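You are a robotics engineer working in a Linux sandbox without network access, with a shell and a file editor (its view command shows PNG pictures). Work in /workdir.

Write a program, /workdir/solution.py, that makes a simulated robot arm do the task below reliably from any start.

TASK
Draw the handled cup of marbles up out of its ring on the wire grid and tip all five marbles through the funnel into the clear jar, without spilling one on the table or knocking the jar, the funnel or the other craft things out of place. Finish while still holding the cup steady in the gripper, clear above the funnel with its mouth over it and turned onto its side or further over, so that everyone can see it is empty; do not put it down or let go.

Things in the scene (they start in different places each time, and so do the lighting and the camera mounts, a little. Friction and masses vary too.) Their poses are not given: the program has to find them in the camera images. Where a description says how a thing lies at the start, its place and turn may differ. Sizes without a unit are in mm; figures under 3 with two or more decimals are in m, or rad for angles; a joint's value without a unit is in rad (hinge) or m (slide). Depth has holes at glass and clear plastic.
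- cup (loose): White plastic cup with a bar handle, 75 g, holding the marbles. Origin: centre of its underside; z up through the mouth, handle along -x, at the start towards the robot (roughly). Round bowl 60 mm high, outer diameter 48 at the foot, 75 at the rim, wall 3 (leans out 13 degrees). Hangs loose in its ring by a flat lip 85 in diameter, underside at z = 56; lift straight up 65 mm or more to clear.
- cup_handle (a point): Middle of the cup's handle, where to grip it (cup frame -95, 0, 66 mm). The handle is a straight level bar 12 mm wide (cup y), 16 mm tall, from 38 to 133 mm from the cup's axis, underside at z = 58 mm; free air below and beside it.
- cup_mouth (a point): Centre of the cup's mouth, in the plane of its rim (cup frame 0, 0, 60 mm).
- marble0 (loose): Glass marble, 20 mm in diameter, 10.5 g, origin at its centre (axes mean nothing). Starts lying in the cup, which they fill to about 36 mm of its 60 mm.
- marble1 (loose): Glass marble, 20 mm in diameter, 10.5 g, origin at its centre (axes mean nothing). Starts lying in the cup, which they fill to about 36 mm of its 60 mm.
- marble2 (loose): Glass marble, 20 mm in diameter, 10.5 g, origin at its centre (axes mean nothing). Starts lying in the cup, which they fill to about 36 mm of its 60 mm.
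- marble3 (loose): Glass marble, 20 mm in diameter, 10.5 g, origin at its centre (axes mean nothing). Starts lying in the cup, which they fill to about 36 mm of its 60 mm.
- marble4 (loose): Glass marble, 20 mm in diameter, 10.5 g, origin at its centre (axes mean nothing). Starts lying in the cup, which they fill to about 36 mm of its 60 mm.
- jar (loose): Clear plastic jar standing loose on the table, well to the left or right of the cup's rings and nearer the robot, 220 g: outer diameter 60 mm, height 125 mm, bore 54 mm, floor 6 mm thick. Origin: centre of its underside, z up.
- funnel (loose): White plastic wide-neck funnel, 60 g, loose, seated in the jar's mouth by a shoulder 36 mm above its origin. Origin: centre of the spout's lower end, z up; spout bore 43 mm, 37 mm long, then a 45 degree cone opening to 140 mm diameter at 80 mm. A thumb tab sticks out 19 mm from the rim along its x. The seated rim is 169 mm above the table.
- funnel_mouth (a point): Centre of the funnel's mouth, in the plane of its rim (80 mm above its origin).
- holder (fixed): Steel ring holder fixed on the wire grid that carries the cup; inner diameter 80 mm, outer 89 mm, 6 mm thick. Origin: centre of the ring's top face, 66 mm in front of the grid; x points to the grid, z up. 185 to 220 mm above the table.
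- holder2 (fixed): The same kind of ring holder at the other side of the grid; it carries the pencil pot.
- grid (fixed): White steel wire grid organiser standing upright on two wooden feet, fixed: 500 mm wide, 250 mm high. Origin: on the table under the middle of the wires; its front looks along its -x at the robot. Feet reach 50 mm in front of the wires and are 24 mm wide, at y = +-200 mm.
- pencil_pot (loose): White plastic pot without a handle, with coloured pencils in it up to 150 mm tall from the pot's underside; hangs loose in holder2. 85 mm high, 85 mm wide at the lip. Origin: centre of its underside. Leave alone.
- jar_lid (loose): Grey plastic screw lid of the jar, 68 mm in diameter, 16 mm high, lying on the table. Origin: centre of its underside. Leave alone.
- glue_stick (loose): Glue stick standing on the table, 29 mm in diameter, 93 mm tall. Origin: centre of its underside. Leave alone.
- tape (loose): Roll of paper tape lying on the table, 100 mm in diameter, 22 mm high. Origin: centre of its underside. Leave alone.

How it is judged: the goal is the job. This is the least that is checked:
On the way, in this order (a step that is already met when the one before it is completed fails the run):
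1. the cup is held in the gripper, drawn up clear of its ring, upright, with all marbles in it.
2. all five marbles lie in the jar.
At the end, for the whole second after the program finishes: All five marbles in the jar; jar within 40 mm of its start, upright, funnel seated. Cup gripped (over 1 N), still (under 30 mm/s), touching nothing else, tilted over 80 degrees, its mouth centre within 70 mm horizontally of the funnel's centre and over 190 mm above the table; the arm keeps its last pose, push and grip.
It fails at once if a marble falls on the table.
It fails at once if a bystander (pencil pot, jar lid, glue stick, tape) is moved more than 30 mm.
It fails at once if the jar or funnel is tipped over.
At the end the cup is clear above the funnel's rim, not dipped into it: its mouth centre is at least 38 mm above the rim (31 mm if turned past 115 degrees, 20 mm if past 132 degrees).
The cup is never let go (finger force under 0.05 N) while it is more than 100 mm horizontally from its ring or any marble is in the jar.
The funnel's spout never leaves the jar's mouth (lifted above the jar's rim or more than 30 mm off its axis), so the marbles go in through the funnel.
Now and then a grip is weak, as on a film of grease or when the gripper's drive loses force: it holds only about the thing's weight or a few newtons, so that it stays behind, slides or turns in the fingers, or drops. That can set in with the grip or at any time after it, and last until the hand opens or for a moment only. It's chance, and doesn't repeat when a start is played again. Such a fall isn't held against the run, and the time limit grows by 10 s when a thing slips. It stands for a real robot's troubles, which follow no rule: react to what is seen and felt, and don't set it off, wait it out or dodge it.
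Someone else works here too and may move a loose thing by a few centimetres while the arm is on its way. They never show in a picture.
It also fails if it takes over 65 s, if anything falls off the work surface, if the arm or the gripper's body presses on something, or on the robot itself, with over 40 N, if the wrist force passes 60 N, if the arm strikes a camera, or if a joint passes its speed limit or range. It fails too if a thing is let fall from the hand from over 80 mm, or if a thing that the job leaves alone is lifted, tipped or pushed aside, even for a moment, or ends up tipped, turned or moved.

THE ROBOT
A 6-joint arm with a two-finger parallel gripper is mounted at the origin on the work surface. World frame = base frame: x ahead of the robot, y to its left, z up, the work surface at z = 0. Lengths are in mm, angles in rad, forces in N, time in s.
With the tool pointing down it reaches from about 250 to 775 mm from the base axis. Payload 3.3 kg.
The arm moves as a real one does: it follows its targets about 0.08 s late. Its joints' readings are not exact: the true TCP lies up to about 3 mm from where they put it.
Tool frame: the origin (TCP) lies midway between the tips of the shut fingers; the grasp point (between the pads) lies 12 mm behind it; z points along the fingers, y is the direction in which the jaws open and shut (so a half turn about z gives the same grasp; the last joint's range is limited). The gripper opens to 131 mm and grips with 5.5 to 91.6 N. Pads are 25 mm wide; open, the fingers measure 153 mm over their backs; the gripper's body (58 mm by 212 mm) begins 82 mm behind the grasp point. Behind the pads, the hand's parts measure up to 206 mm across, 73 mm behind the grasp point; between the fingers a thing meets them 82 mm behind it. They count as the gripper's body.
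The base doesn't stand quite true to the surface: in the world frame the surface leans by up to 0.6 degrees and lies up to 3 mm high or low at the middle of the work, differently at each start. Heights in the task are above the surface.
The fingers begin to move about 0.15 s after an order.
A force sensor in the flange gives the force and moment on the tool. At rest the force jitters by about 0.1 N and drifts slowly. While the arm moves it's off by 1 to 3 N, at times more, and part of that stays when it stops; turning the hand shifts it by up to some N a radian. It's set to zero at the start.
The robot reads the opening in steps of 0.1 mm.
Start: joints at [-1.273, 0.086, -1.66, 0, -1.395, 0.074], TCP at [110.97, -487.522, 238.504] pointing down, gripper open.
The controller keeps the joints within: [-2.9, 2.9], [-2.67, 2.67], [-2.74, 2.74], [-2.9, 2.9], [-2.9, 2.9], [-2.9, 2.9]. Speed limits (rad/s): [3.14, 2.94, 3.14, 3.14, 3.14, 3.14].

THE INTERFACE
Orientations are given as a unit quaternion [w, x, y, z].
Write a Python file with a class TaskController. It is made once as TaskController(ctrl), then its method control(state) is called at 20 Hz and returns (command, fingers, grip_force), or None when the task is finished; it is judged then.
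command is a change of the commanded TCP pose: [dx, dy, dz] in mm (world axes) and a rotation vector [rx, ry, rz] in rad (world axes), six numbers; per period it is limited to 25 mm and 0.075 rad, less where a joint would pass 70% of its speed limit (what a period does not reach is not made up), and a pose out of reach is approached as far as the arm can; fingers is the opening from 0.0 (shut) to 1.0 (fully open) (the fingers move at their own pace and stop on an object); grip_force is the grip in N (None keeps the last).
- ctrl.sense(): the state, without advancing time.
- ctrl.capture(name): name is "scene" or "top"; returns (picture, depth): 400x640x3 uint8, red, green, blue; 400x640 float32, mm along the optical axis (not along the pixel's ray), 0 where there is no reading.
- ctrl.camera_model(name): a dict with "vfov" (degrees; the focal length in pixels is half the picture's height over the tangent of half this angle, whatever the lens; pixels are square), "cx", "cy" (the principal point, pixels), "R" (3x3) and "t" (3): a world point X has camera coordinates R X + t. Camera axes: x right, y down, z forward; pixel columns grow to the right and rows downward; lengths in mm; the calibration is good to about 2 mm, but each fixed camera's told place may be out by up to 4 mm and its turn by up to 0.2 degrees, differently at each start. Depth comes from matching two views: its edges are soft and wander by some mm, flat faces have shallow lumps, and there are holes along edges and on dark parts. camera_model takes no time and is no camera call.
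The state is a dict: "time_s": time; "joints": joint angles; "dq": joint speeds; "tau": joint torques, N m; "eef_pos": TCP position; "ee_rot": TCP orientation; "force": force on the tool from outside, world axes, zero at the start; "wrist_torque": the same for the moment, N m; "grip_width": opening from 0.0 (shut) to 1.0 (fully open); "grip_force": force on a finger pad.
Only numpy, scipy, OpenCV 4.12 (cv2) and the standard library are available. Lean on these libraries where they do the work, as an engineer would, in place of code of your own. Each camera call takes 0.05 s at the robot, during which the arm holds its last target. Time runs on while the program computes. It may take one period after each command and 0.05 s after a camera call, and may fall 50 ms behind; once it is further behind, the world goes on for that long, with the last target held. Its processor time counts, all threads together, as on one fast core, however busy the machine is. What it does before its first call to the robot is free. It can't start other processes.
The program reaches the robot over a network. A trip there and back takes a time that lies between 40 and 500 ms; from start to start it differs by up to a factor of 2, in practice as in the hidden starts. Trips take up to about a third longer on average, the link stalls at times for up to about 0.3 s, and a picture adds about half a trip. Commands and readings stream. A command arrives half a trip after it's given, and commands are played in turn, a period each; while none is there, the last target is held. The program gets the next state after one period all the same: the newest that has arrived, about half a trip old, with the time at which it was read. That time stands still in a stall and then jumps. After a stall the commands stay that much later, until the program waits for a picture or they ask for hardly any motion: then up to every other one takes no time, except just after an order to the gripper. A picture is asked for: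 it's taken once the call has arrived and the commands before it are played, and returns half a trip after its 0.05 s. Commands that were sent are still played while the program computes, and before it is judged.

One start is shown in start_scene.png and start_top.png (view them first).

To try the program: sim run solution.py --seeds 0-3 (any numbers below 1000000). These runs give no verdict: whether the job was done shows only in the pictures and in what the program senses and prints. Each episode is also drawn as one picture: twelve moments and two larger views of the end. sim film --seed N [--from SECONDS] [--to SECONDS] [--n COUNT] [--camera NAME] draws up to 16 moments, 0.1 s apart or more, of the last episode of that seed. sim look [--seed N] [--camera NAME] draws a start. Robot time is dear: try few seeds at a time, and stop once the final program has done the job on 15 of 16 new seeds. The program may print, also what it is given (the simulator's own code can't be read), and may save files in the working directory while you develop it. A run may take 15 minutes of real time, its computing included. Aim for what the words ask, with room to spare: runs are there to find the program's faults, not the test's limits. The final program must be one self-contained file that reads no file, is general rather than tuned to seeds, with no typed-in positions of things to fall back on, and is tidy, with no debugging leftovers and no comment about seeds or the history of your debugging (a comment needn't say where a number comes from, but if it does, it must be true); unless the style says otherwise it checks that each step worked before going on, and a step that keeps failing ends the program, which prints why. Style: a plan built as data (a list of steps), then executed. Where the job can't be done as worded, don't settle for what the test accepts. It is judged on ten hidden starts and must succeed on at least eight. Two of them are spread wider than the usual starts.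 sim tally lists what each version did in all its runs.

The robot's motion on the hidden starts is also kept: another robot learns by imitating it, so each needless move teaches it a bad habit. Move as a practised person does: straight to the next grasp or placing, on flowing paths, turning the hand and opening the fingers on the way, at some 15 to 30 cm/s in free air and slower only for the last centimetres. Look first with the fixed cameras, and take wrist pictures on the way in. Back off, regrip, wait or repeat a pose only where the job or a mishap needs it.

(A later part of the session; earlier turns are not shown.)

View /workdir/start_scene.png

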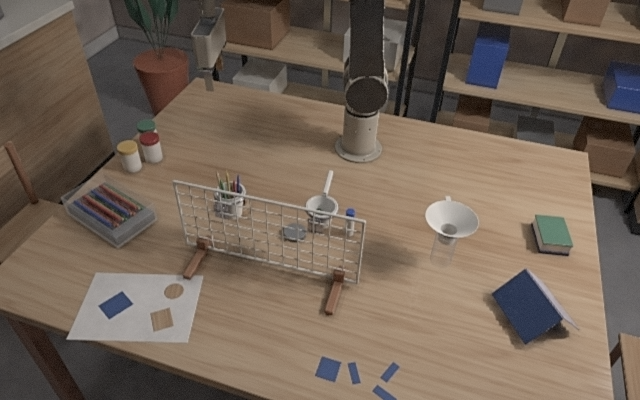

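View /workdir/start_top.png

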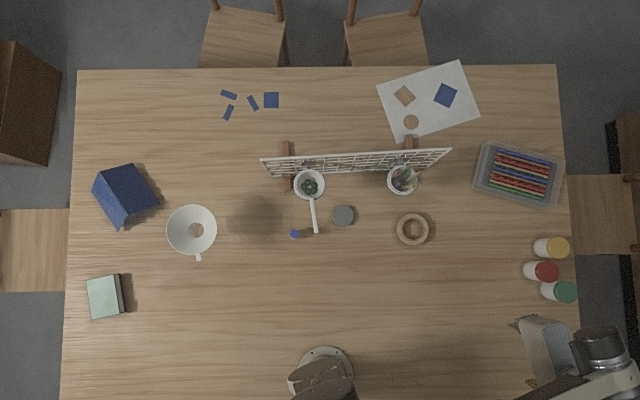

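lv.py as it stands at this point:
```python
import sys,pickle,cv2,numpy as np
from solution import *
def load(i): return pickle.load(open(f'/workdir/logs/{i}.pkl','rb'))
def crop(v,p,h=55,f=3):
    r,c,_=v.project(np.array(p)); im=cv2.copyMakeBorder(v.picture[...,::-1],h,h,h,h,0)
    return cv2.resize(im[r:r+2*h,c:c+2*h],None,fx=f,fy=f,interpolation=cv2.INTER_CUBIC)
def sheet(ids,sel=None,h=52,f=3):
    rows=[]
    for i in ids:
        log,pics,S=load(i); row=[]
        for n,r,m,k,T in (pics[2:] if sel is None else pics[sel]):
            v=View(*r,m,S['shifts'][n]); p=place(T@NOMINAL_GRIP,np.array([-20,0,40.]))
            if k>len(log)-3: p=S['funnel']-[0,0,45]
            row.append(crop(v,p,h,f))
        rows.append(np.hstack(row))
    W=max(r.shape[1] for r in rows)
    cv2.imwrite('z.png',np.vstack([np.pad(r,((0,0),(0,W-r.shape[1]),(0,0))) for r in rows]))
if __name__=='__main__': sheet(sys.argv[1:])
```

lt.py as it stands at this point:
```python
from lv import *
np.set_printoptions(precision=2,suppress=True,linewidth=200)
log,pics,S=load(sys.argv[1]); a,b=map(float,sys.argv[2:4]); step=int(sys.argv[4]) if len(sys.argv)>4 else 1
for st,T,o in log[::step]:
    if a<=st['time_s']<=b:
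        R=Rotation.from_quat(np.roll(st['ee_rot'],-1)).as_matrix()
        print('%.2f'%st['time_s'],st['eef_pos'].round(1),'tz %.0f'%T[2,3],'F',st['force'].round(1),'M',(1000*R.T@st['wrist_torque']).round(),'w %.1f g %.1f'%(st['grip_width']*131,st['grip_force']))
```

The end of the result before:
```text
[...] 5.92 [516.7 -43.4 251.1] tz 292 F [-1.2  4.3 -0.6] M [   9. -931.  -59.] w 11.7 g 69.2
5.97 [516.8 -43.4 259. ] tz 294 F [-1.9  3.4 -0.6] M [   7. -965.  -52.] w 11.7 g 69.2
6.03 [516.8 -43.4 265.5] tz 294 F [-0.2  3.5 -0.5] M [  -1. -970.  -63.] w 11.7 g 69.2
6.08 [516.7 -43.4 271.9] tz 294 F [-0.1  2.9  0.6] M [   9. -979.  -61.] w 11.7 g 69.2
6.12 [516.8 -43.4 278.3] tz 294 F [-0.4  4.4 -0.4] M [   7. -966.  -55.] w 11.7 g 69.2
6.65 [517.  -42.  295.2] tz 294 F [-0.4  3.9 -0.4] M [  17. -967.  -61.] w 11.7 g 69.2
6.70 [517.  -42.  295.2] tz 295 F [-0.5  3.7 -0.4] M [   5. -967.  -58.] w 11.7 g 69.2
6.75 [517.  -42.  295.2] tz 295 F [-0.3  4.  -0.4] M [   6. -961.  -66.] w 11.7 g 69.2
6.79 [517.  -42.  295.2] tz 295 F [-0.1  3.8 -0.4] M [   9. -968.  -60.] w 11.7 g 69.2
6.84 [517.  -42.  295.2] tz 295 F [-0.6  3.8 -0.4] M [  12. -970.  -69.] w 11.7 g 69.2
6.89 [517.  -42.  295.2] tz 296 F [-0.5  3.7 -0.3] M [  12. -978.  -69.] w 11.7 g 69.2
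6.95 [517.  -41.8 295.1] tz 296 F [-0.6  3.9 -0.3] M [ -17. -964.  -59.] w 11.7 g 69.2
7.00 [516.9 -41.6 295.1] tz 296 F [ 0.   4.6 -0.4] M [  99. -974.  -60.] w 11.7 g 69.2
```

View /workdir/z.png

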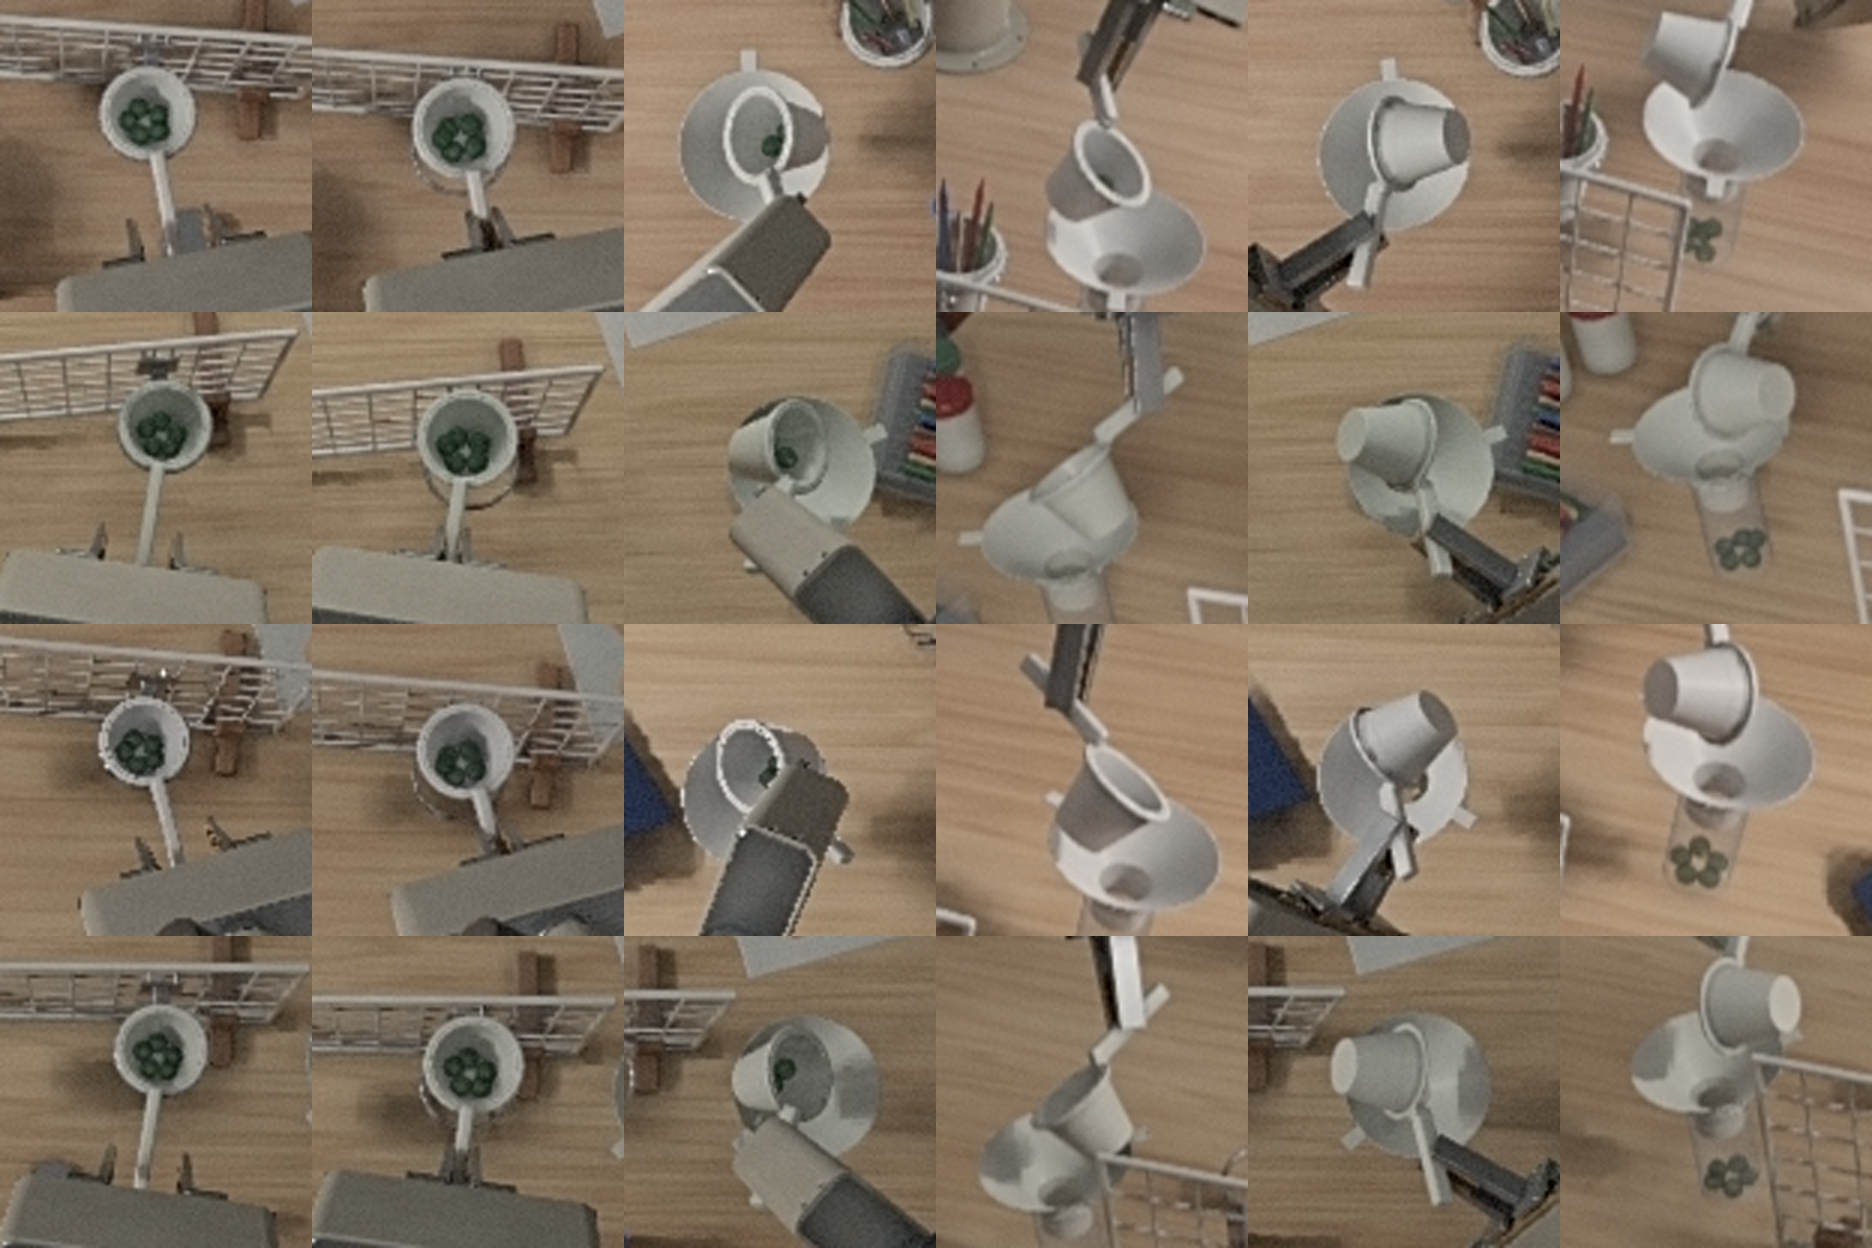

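```bash
cd /workdir; sim run dev.py --seeds 4-11 | grep -v -e step= -e opt= -e printed -e drawn | tee out.txt; python3 -c "
from lv import *
ids=[l.split()[1] for l in open('out.txt') if 'LOG' in l]; sheet(ids,h=55,f=2)"
```

View /workdir/z.png

```text
seed 4: ran (15.37 s, 0.67 s of it while the program computed)
  peaks (forces smoothed over 0.04 s; joint_speed as a share of its limit): {'wrist_N': 2.72, 'joint_speed': 0.48}
    LOG 218983502
    hanging=[571.27 -29.31 157.83   0.25] funnel=[364.62 321.82 170.86] shift=[ 0.4  -2.22 -7.44] table=1.48883056640625
    again=[-0.43  0.39  0.53 -0.  ] score=0.57 funnel=[364.38 321.21 171.31]
    width=11.58 force=69.99
    held=[ 1.98  0.44  4.59  0.01 -0.03 -0.  ] score=0.42 funnel=[364.66 321.18 171.11]
    held=[ 0.76  1.93  1.76 -0.    0.   -0.  ] score=0.34 funnel=[365.13 321.01 170.56]
    held=[ 1.41  4.05 -3.25  0.02  0.02  0.04] score=0.27 funnel=[363.67 322.95 170.46]
    Done.
seed 5: ran (16.37 s, 0.57 s of it while the program computed)
  peaks (forces smoothed over 0.04 s; joint_speed as a share of its limit): {'wrist_N': 3.66, 'joint_speed': 0.37}
    LOG 218983258
    hanging=[610.25 156.16 141.46  -0.13] funnel=[ 469.9  -261.25  163.86] shift=[-4.9   0.79 -4.69] table=-3.8876953125
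    again=[0.57 0.39 0.09 0.02] score=0.62 funnel=[ 469.83 -261.95  163.98]
    width=11.7 force=69.78
    held=[ 0.79  3.55  2.47 -0.   -0.01  0.  ] score=0.25 funnel=[ 469.97 -261.3   163.87]
    held=[ 0.16  2.32  1.47 -0.   -0.    0.  ] score=0.29 funnel=[ 470.08 -262.07  163.49]
    held=[ 3.08  3.27 -2.04  0.01 -0.    0.02] score=0.27 funnel=[ 470.64 -263.63  163.82]
    Done.
seed 6: ran (17.28 s, 0.67 s of it while the program computed)
  peaks (forces smoothed over 0.04 s; joint_speed as a share of its limit): {'wrist_N': 2.49, 'joint_speed': 0.36}
    LOG 218983822
    hanging=[637.71 105.25 154.76  -0.31] funnel=[486.84 250.28 172.99] shift=[-1.98 -1.17  0.96] table=3.4813232421875
    again=[-0.39 -0.61  0.09 -0.01] score=0.63 funnel=None
    width=11.7 force=69.56
    held=[1.02 2.12 2.54 0.   0.01 0.  ] score=0.39 funnel=None
    held=[ 1.12 -2.19  2.21  0.   -0.01  0.01] score=0.39 funnel=[487.28 250.11 173.62]
    held=[ 0.58 -0.73  0.76  0.01  0.    0.02] score=0.23 funnel=[488.25 251.58 172.67]
    Done.
seed 7: ran (16.41 s, 0.87 s of it while the program computed)
  peaks (forces smoothed over 0.04 s; joint_speed as a share of its limit): {'wrist_N': 2.65, 'joint_speed': 0.46}
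    LOG 218983326
    hanging=[595.87 -97.45 128.92   0.31] funnel=[366.75 366.04 171.7 ] shift=[-2.63 -3.53 -4.66] table=-1.212646484375
    again=[ 0.03 -0.39 -0.48  0.  ] score=0.59 funnel=[367.2  366.69 172.02]
    width=11.7 force=69.94
    held=[ 0.84  0.63  3.29  0.01 -0.02 -0.  ] score=0.4 funnel=[366.09 367.05 171.41]
    held=[-2.07  3.21  3.06  0.03 -0.02  0.02] score=0.22 funnel=[366.85 366.43 171.99]
    held=[-2.83  5.28 -3.43  0.02  0.02  0.05] score=0.24 funnel=[364.43 367.33 171.34]
    Done.
seed 8: ran (15.72 s, 0.45 s of it while the program computed)
  peaks (forces smoothed over 0.04 s; joint_speed as a share of its limit): {'wrist_N': 3.61, 'joint_speed': 0.34}
    LOG 219047289
    hanging=[617.74 110.66 144.58  -0.12] funnel=[326.84 374.24 171.75] shift=[-2.1   1.18  3.29] table=0.25390625
    again=[-1.03 -0.73  0.23  0.  ] score=0.57 funnel=[326.85 373.63 171.26]
    width=11.83 force=44.12
    held=[-1.1   1.85  1.72  0.    0.01 -0.  ] score=0.43 funnel=[327.2  373.17 170.97]
    held=[ 1.14 -4.24  2.71  0.   -0.    0.  ] score=0.21 funnel=[326.88 374.49 171.44]
    held=[-0.25  0.86  4.45  0.    0.    0.01] score=0.25 funnel=[326.95 372.97 171.31]
    Done.
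seed 9: ran (15.65 s, 0.43 s of it while the program computed)
  peaks (forces smoothed over 0.04 s; joint_speed as a share of its limit): {'wrist_N': 5.93, 'joint_speed': 0.33}
    LOG 219050418
    hanging=[635.97 160.28 155.63  -0.08] funnel=[376.32 232.04 167.19] shift=[ 8.29  0.39 -3.06] table=-1.9775390625
    again=[-0.64 -0.6   0.43 -0.02] score=0.52 funnel=[373.91 226.29 172.86]
    width=11.7 force=69.84
    held=[-5.67  5.8  -2.68  0.01  0.09  0.  ] score=0.17 funnel=[377.23 226.15 170.93]
    held=[-2.89 -6.14 -1.54 -0.05  0.07 -0.05] score=0.22 funnel=[376.54 232.57 168.25]
    held=[-1.61  1.39  3.77 -0.01 -0.01 -0.03] score=0.24 funnel=[378.55 232.12 167.34]
    Done.
seed 10: ran (15.96 s, 0.69 s of it while the program computed)
  peaks (forces smoothed over 0.04 s; joint_speed as a share of its limit): {'wrist_N': 2.55, 'joint_speed': 0.35}
    LOG 219051997
    hanging=[ 623.51 -113.68  155.47   -0.3 ] funnel=[448.83 298.56 176.88] shift=[ 1.66 -5.42  3.81] table=4.36767578125
    again=[0.04 1.18 1.04 0.01] score=0.6 funnel=[448.46 297.86 176.23]
    width=11.58 force=69.81
    held=[1.21 1.63 3.12 0.   0.02 0.  ] score=0.35 funnel=[449.06 298.89 176.28]
    held=[ 2.53 -3.85  4.09 -0.    0.   -0.  ] score=0.22 funnel=[450.01 298.86 176.08]
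    held=[ 4.04 -0.79  4.19  0.01  0.01  0.02] score=0.22 funnel=[448.92 299.1  176.79]
    Done.
seed 11: ran (16.4 s, 0.77 s of it while the program computed)
  peaks (forces smoothed over 0.04 s; joint_speed as a share of its limit): {'wrist_N': 3.58, 'joint_speed': 0.36}
    LOG 219054141
    hanging=[634.73  41.2  130.91   0.05] funnel=[533.37 178.67 169.34] shift=[0.06 4.87 3.63] table=-0.27490234375
    again=[ 0.   -0.29 -0.01 -0.01] score=0.56 funnel=[533.63 178.77 169.9 ]
    width=11.58 force=69.73
    held=[-0.39  1.    3.1  -0.    0.02 -0.  ] score=0.41 funnel=[533.6  179.04 168.79]
    held=[ 1.9  -0.12  1.75  0.   -0.01  0.  ] score=0.37 funnel=[533.48 180.48 169.75]
    held=[1.77 0.88 1.01 0.02 0.01 0.03] score=0.21 funnel=[533.57 178.59 169.55]
    Done.
8 run
```

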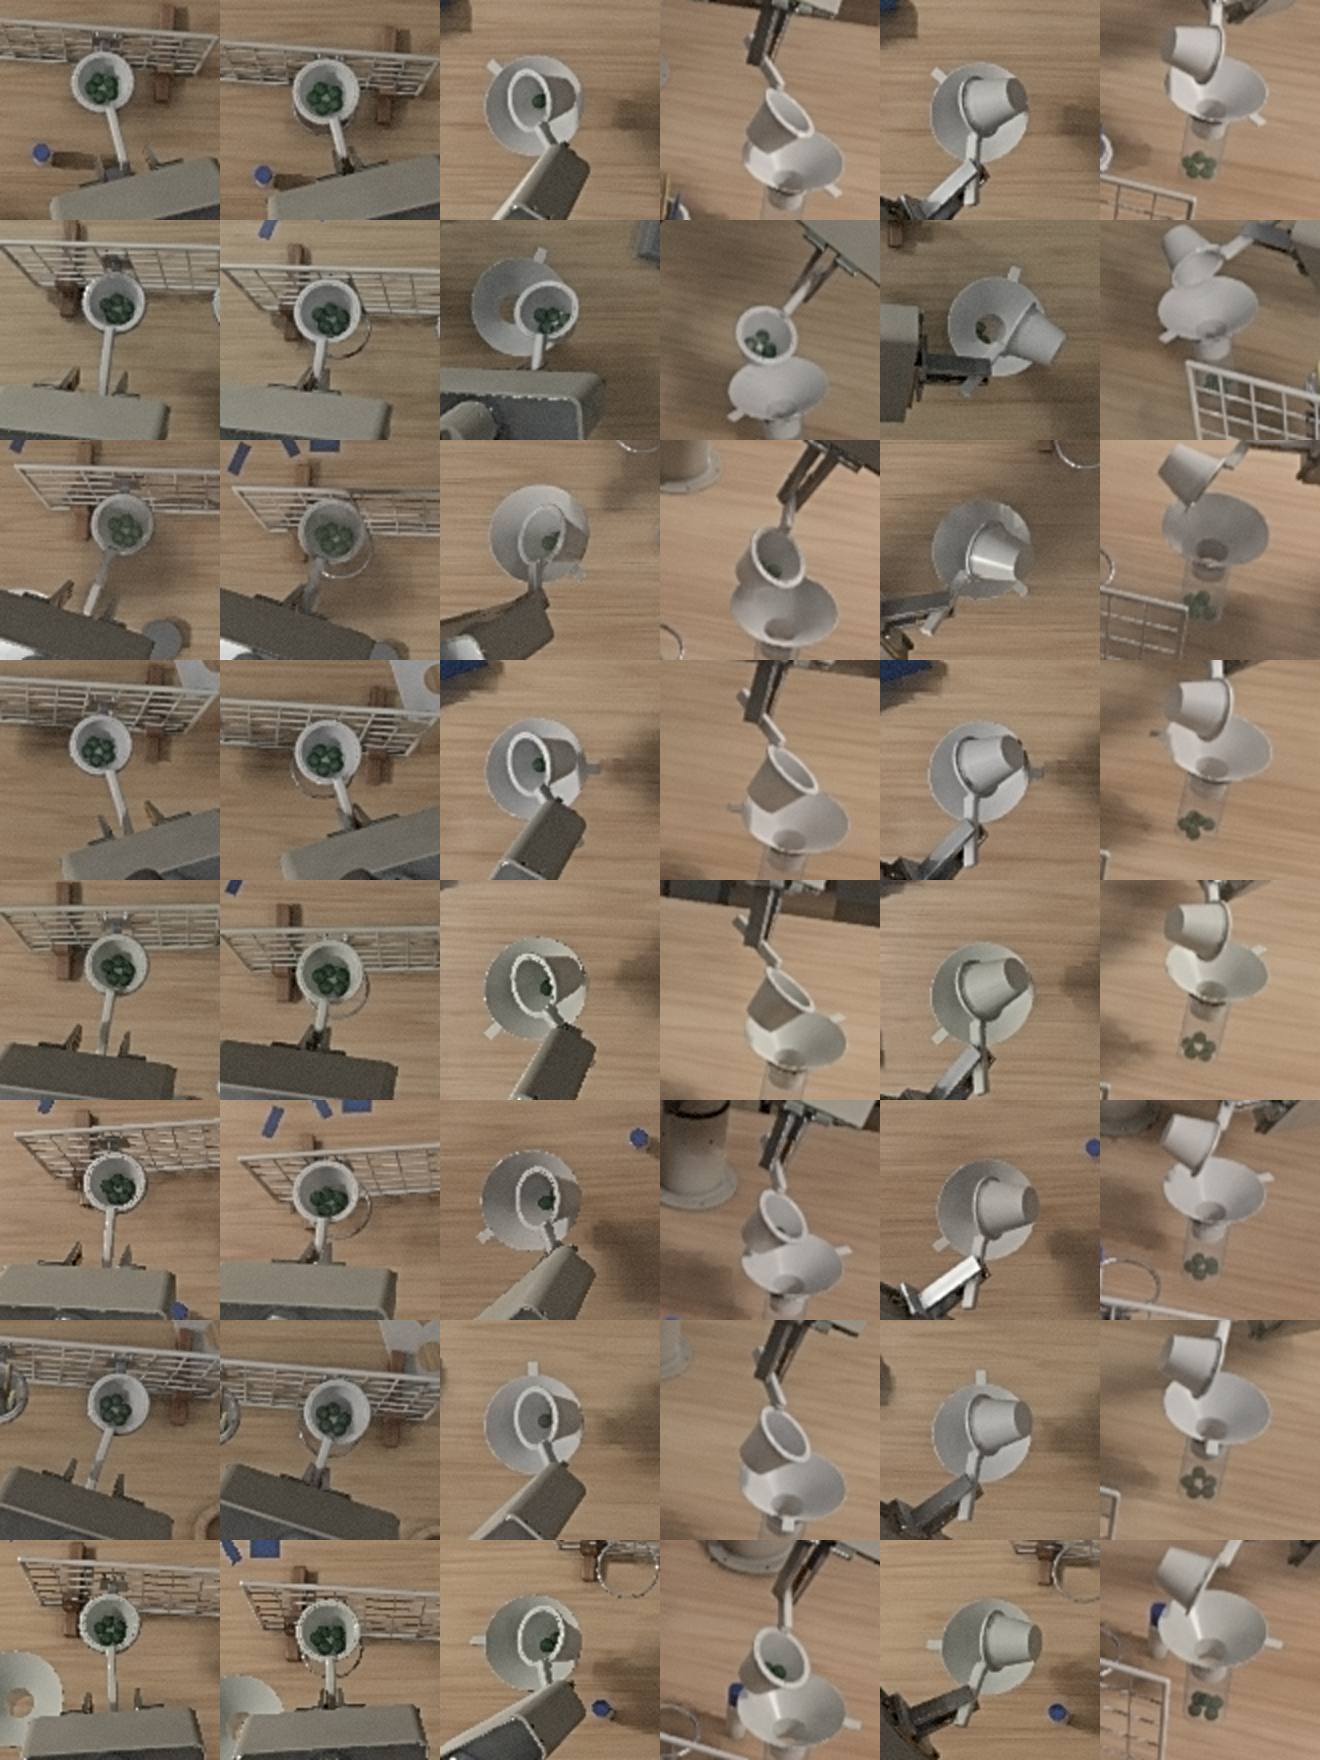

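```bash
cd /workdir; cat > ls.py <<'E'
from lv import *
import glob
for i in (sys.argv[1:] or sorted(f[5:-4] for f in glob.glob('logs/*.pkl'))):
    log,pics,S=load(i)
    g=np.array([l[0]['grip_force'] for l in log]);w=np.array([l[0]['grip_width']*131 for l in log])
    M=np.array([Rotation.from_quat(np.roll(l[0]['ee_rot'],-1)).inv().apply(l[0]['wrist_torque']) for l in log])
    k=np.argmax(g>30)+2; k2=[p[3] for p in pics]
    print(i,'g',g[k:].min().round(1),g[k:].max().round(1),'w',w[k:].min().round(1),w[k:].max().round(1),'load',(M[k2[3]+1:k2[3]+4,1].mean()-M[k-9:k-5,1].mean()).round(3),'closed',(M[k:k+4].mean(0)-M[k-9:k-5].mean(0)).round(2))
E
python3 ls.py; python3 lt.py 219050418 5.2 7.2
```

```text
218884964 g 69.6 70.0 w 11.6 11.6 load -0.265 closed [ 0.01 -0.25 -0.01]
218884968 g 69.9 70.1 w 11.5 11.5 load -0.222 closed [ 0.  -0.2  0. ]
218885214 g 69.4 70.0 w 11.6 11.6 load -0.265 closed [ 0.03 -0.05  0.03]
218885276 g 67.0 70.0 w 11.6 12.1 load -0.292 closed [-1.65  0.    0.48]
218983258 g 69.7 70.0 w 11.6 11.7 load -0.257 closed [ 0.02 -0.24 -0.01]
218983326 g 69.7 70.0 w 11.6 11.7 load -0.237 closed [-0.   -0.21  0.  ]
218983502 g 69.8 70.0 w 11.6 11.6 load -0.252 closed [ 0.01 -0.25  0.01]
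218983822 g 69.5 70.0 w 11.6 11.7 load -0.234 closed [-0.02 -0.22  0.01]
219047289 g 69.7 70.0 w 11.6 11.6 load -0.25 closed [-0.02 -0.26  0.  ]
219050418 g 16.1 70.2 w 11.6 12.0 load -0.206 closed [-1.12 -0.02  0.29]
219051997 g 69.7 70.0 w 11.6 11.6 load -0.22 closed [ 0.02 -0.23  0.01]
219054141 g 69.7 70.0 w 11.6 11.6 load -0.243 closed [ 0.   -0.25 -0.01]
5.22 [552.8 166.6 211.5] tz 213 F [-1.2  1.9 -0. ] M [ -22. -754.   17.] w 56.0 g 0.0
5.27 [552.9 166.6 211.5] tz 213 F [-1.4  2.3  0.6] M [  13. -707.    4.] w 56.0 g 0.0
5.32 [553.  166.7 211.5] tz 213 F [-1.3  2.   0.7] M [   6. -710.    8.] w 56.0 g 0.0
5.37 [553.  166.7 211.5] tz 213 F [-1.3  1.9  0.5] M [   2. -722.   16.] w 52.2 g 0.0
5.42 [553.  166.7 211.5] tz 213 F [-1.3  2.   0.4] M [  -9. -724.   15.] w 41.5 g 0.0
5.47 [552.9 166.6 211.6] tz 213 F [-1.3  2.3  0.2] M [   4. -731.   21.] w 30.7 g 0.0
5.51 [552.9 166.6 211.7] tz 213 F [-1.5  2.2  0.4] M [   9. -723.    8.] w 23.2 g 0.0
5.58 [552.8 166.3 211.9] tz 213 F [-3.1 -6.9  3.3] M [-2192.  -350.   604.] w 11.7 g 69.8
5.60 [552.9 166.1 212.1] tz 213 F [-2.4 -4.5  1.9] M [-1661.  -544.   447.] w 11.7 g 69.8
5.65 [552.9 165.9 212.3] tz 215 F [-1.7 -2.9  0.6] M [-1313.  -611.   363.] w 11.7 g 69.8
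5.72 [552.8 165.9 212.3] tz 218 F [-1.7 -2.6  0.3] M [-1283.  -674.   342.] w 11.7 g 69.8
5.77 [552.8 165.9 212.3] tz 223 F [-2.2 -1.7  0.8] M [-1030.  -842.   276.] w 11.8 g 25.0
5.81 [552.8 165.9 212.3] tz 228 F [-2.5 -1.1  0.7] M [-863. -850.  229.] w 12.0 g 17.4
5.88 [552.8 165.9 212.3] tz 235 F [-2.2 -1.1 -0.2] M [-845. -850.  226.] w 12.0 g 16.2
5.92 [552.9 165.9 212.6] tz 241 F [-1.7 -1.1 -0.2] M [-827. -771.  231.] w 12.0 g 16.1
5.97 [552.9 165.9 213.2] tz 247 F [-0.7  0.1 -0.4] M [-770. -641.  220.] w 12.0 g 16.1
6.02 [552.3 165.4 214.3] tz 254 F [ 0.   0.3 -0.9] M [-579. -689.  185.] w 12.0 g 16.1
6.07 [551.7 165.1 216.9] tz 260 F [-0.6  1.3 -2.3] M [ -42. -841.   20.] w 12.0 g 16.1
6.12 [551.7 165.1 221.6] tz 266 F [-1.9  2.2 -3.1] M [   36. -1291.    31.] w 11.7 g 70.2
6.16 [552.  165.1 226.8] tz 272 F [-0.7  1.7 -3. ] M [   -4. -1019.    12.] w 11.6 g 70.0
6.22 [552.7 165.2 235.5] tz 279 F [-0.7  2.8 -1.9] M [ -11. -921.    7.] w 11.6 g 70.0
6.28 [553.4 165.3 244.3] tz 284 F [-0.7  1.7 -1.1] M [ -35. -881.   10.] w 11.6 g 70.0
6.33 [553.6 165.5 251.3] tz 289 F [-1.4  2.5 -0.8] M [ -15. -893.   26.] w 11.6 g 70.0
6.37 [553.6 165.6 256.8] tz 292 F [-0.7  2.1 -1.2] M [ -25. -903.   11.] w 11.6 g 70.0
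6.42 [553.4 165.8 264.1] tz 294 F [-1.4  2.5 -1. ] M [  -5. -927.   11.] w 11.6 g 70.0
6.47 [553.2 166.  270.2] tz 294 F [-0.3  2.1 -1.2] M [  -8. -932.    6.] w 11.6 g 70.0
6.52 [553.1 166.1 275.2] tz 295 F [ 0.3  3.  -1.5] M [  -6. -934.   10.] w 11.6 g 70.0
6.57 [553.1 166.4 281.2] tz 295 F [-1.3  3.4 -1. ] M [ -31. -911.    6.] w 11.6 g 70.0
7.05 [553.  166.8 295.6] tz 295 F [-1.3  1.9 -1. ] M [ -20. -924.    5.] w 11.6 g 70.0
7.09 [553.  166.8 295.6] tz 295 F [-1.5  2.  -1. ] M [ -14. -947.    4.] w 11.6 g 70.0
7.13 [553.  166.8 295.6] tz 295 F [-1.4  2.2 -1.4] M [  -3. -916.    7.] w 11.6 g 70.0
7.20 [553.  166.8 295.6] tz 295 F [-1.3  1.7 -1.1] M [ -21. -923.   -1.] w 11.6 g 70.0
```

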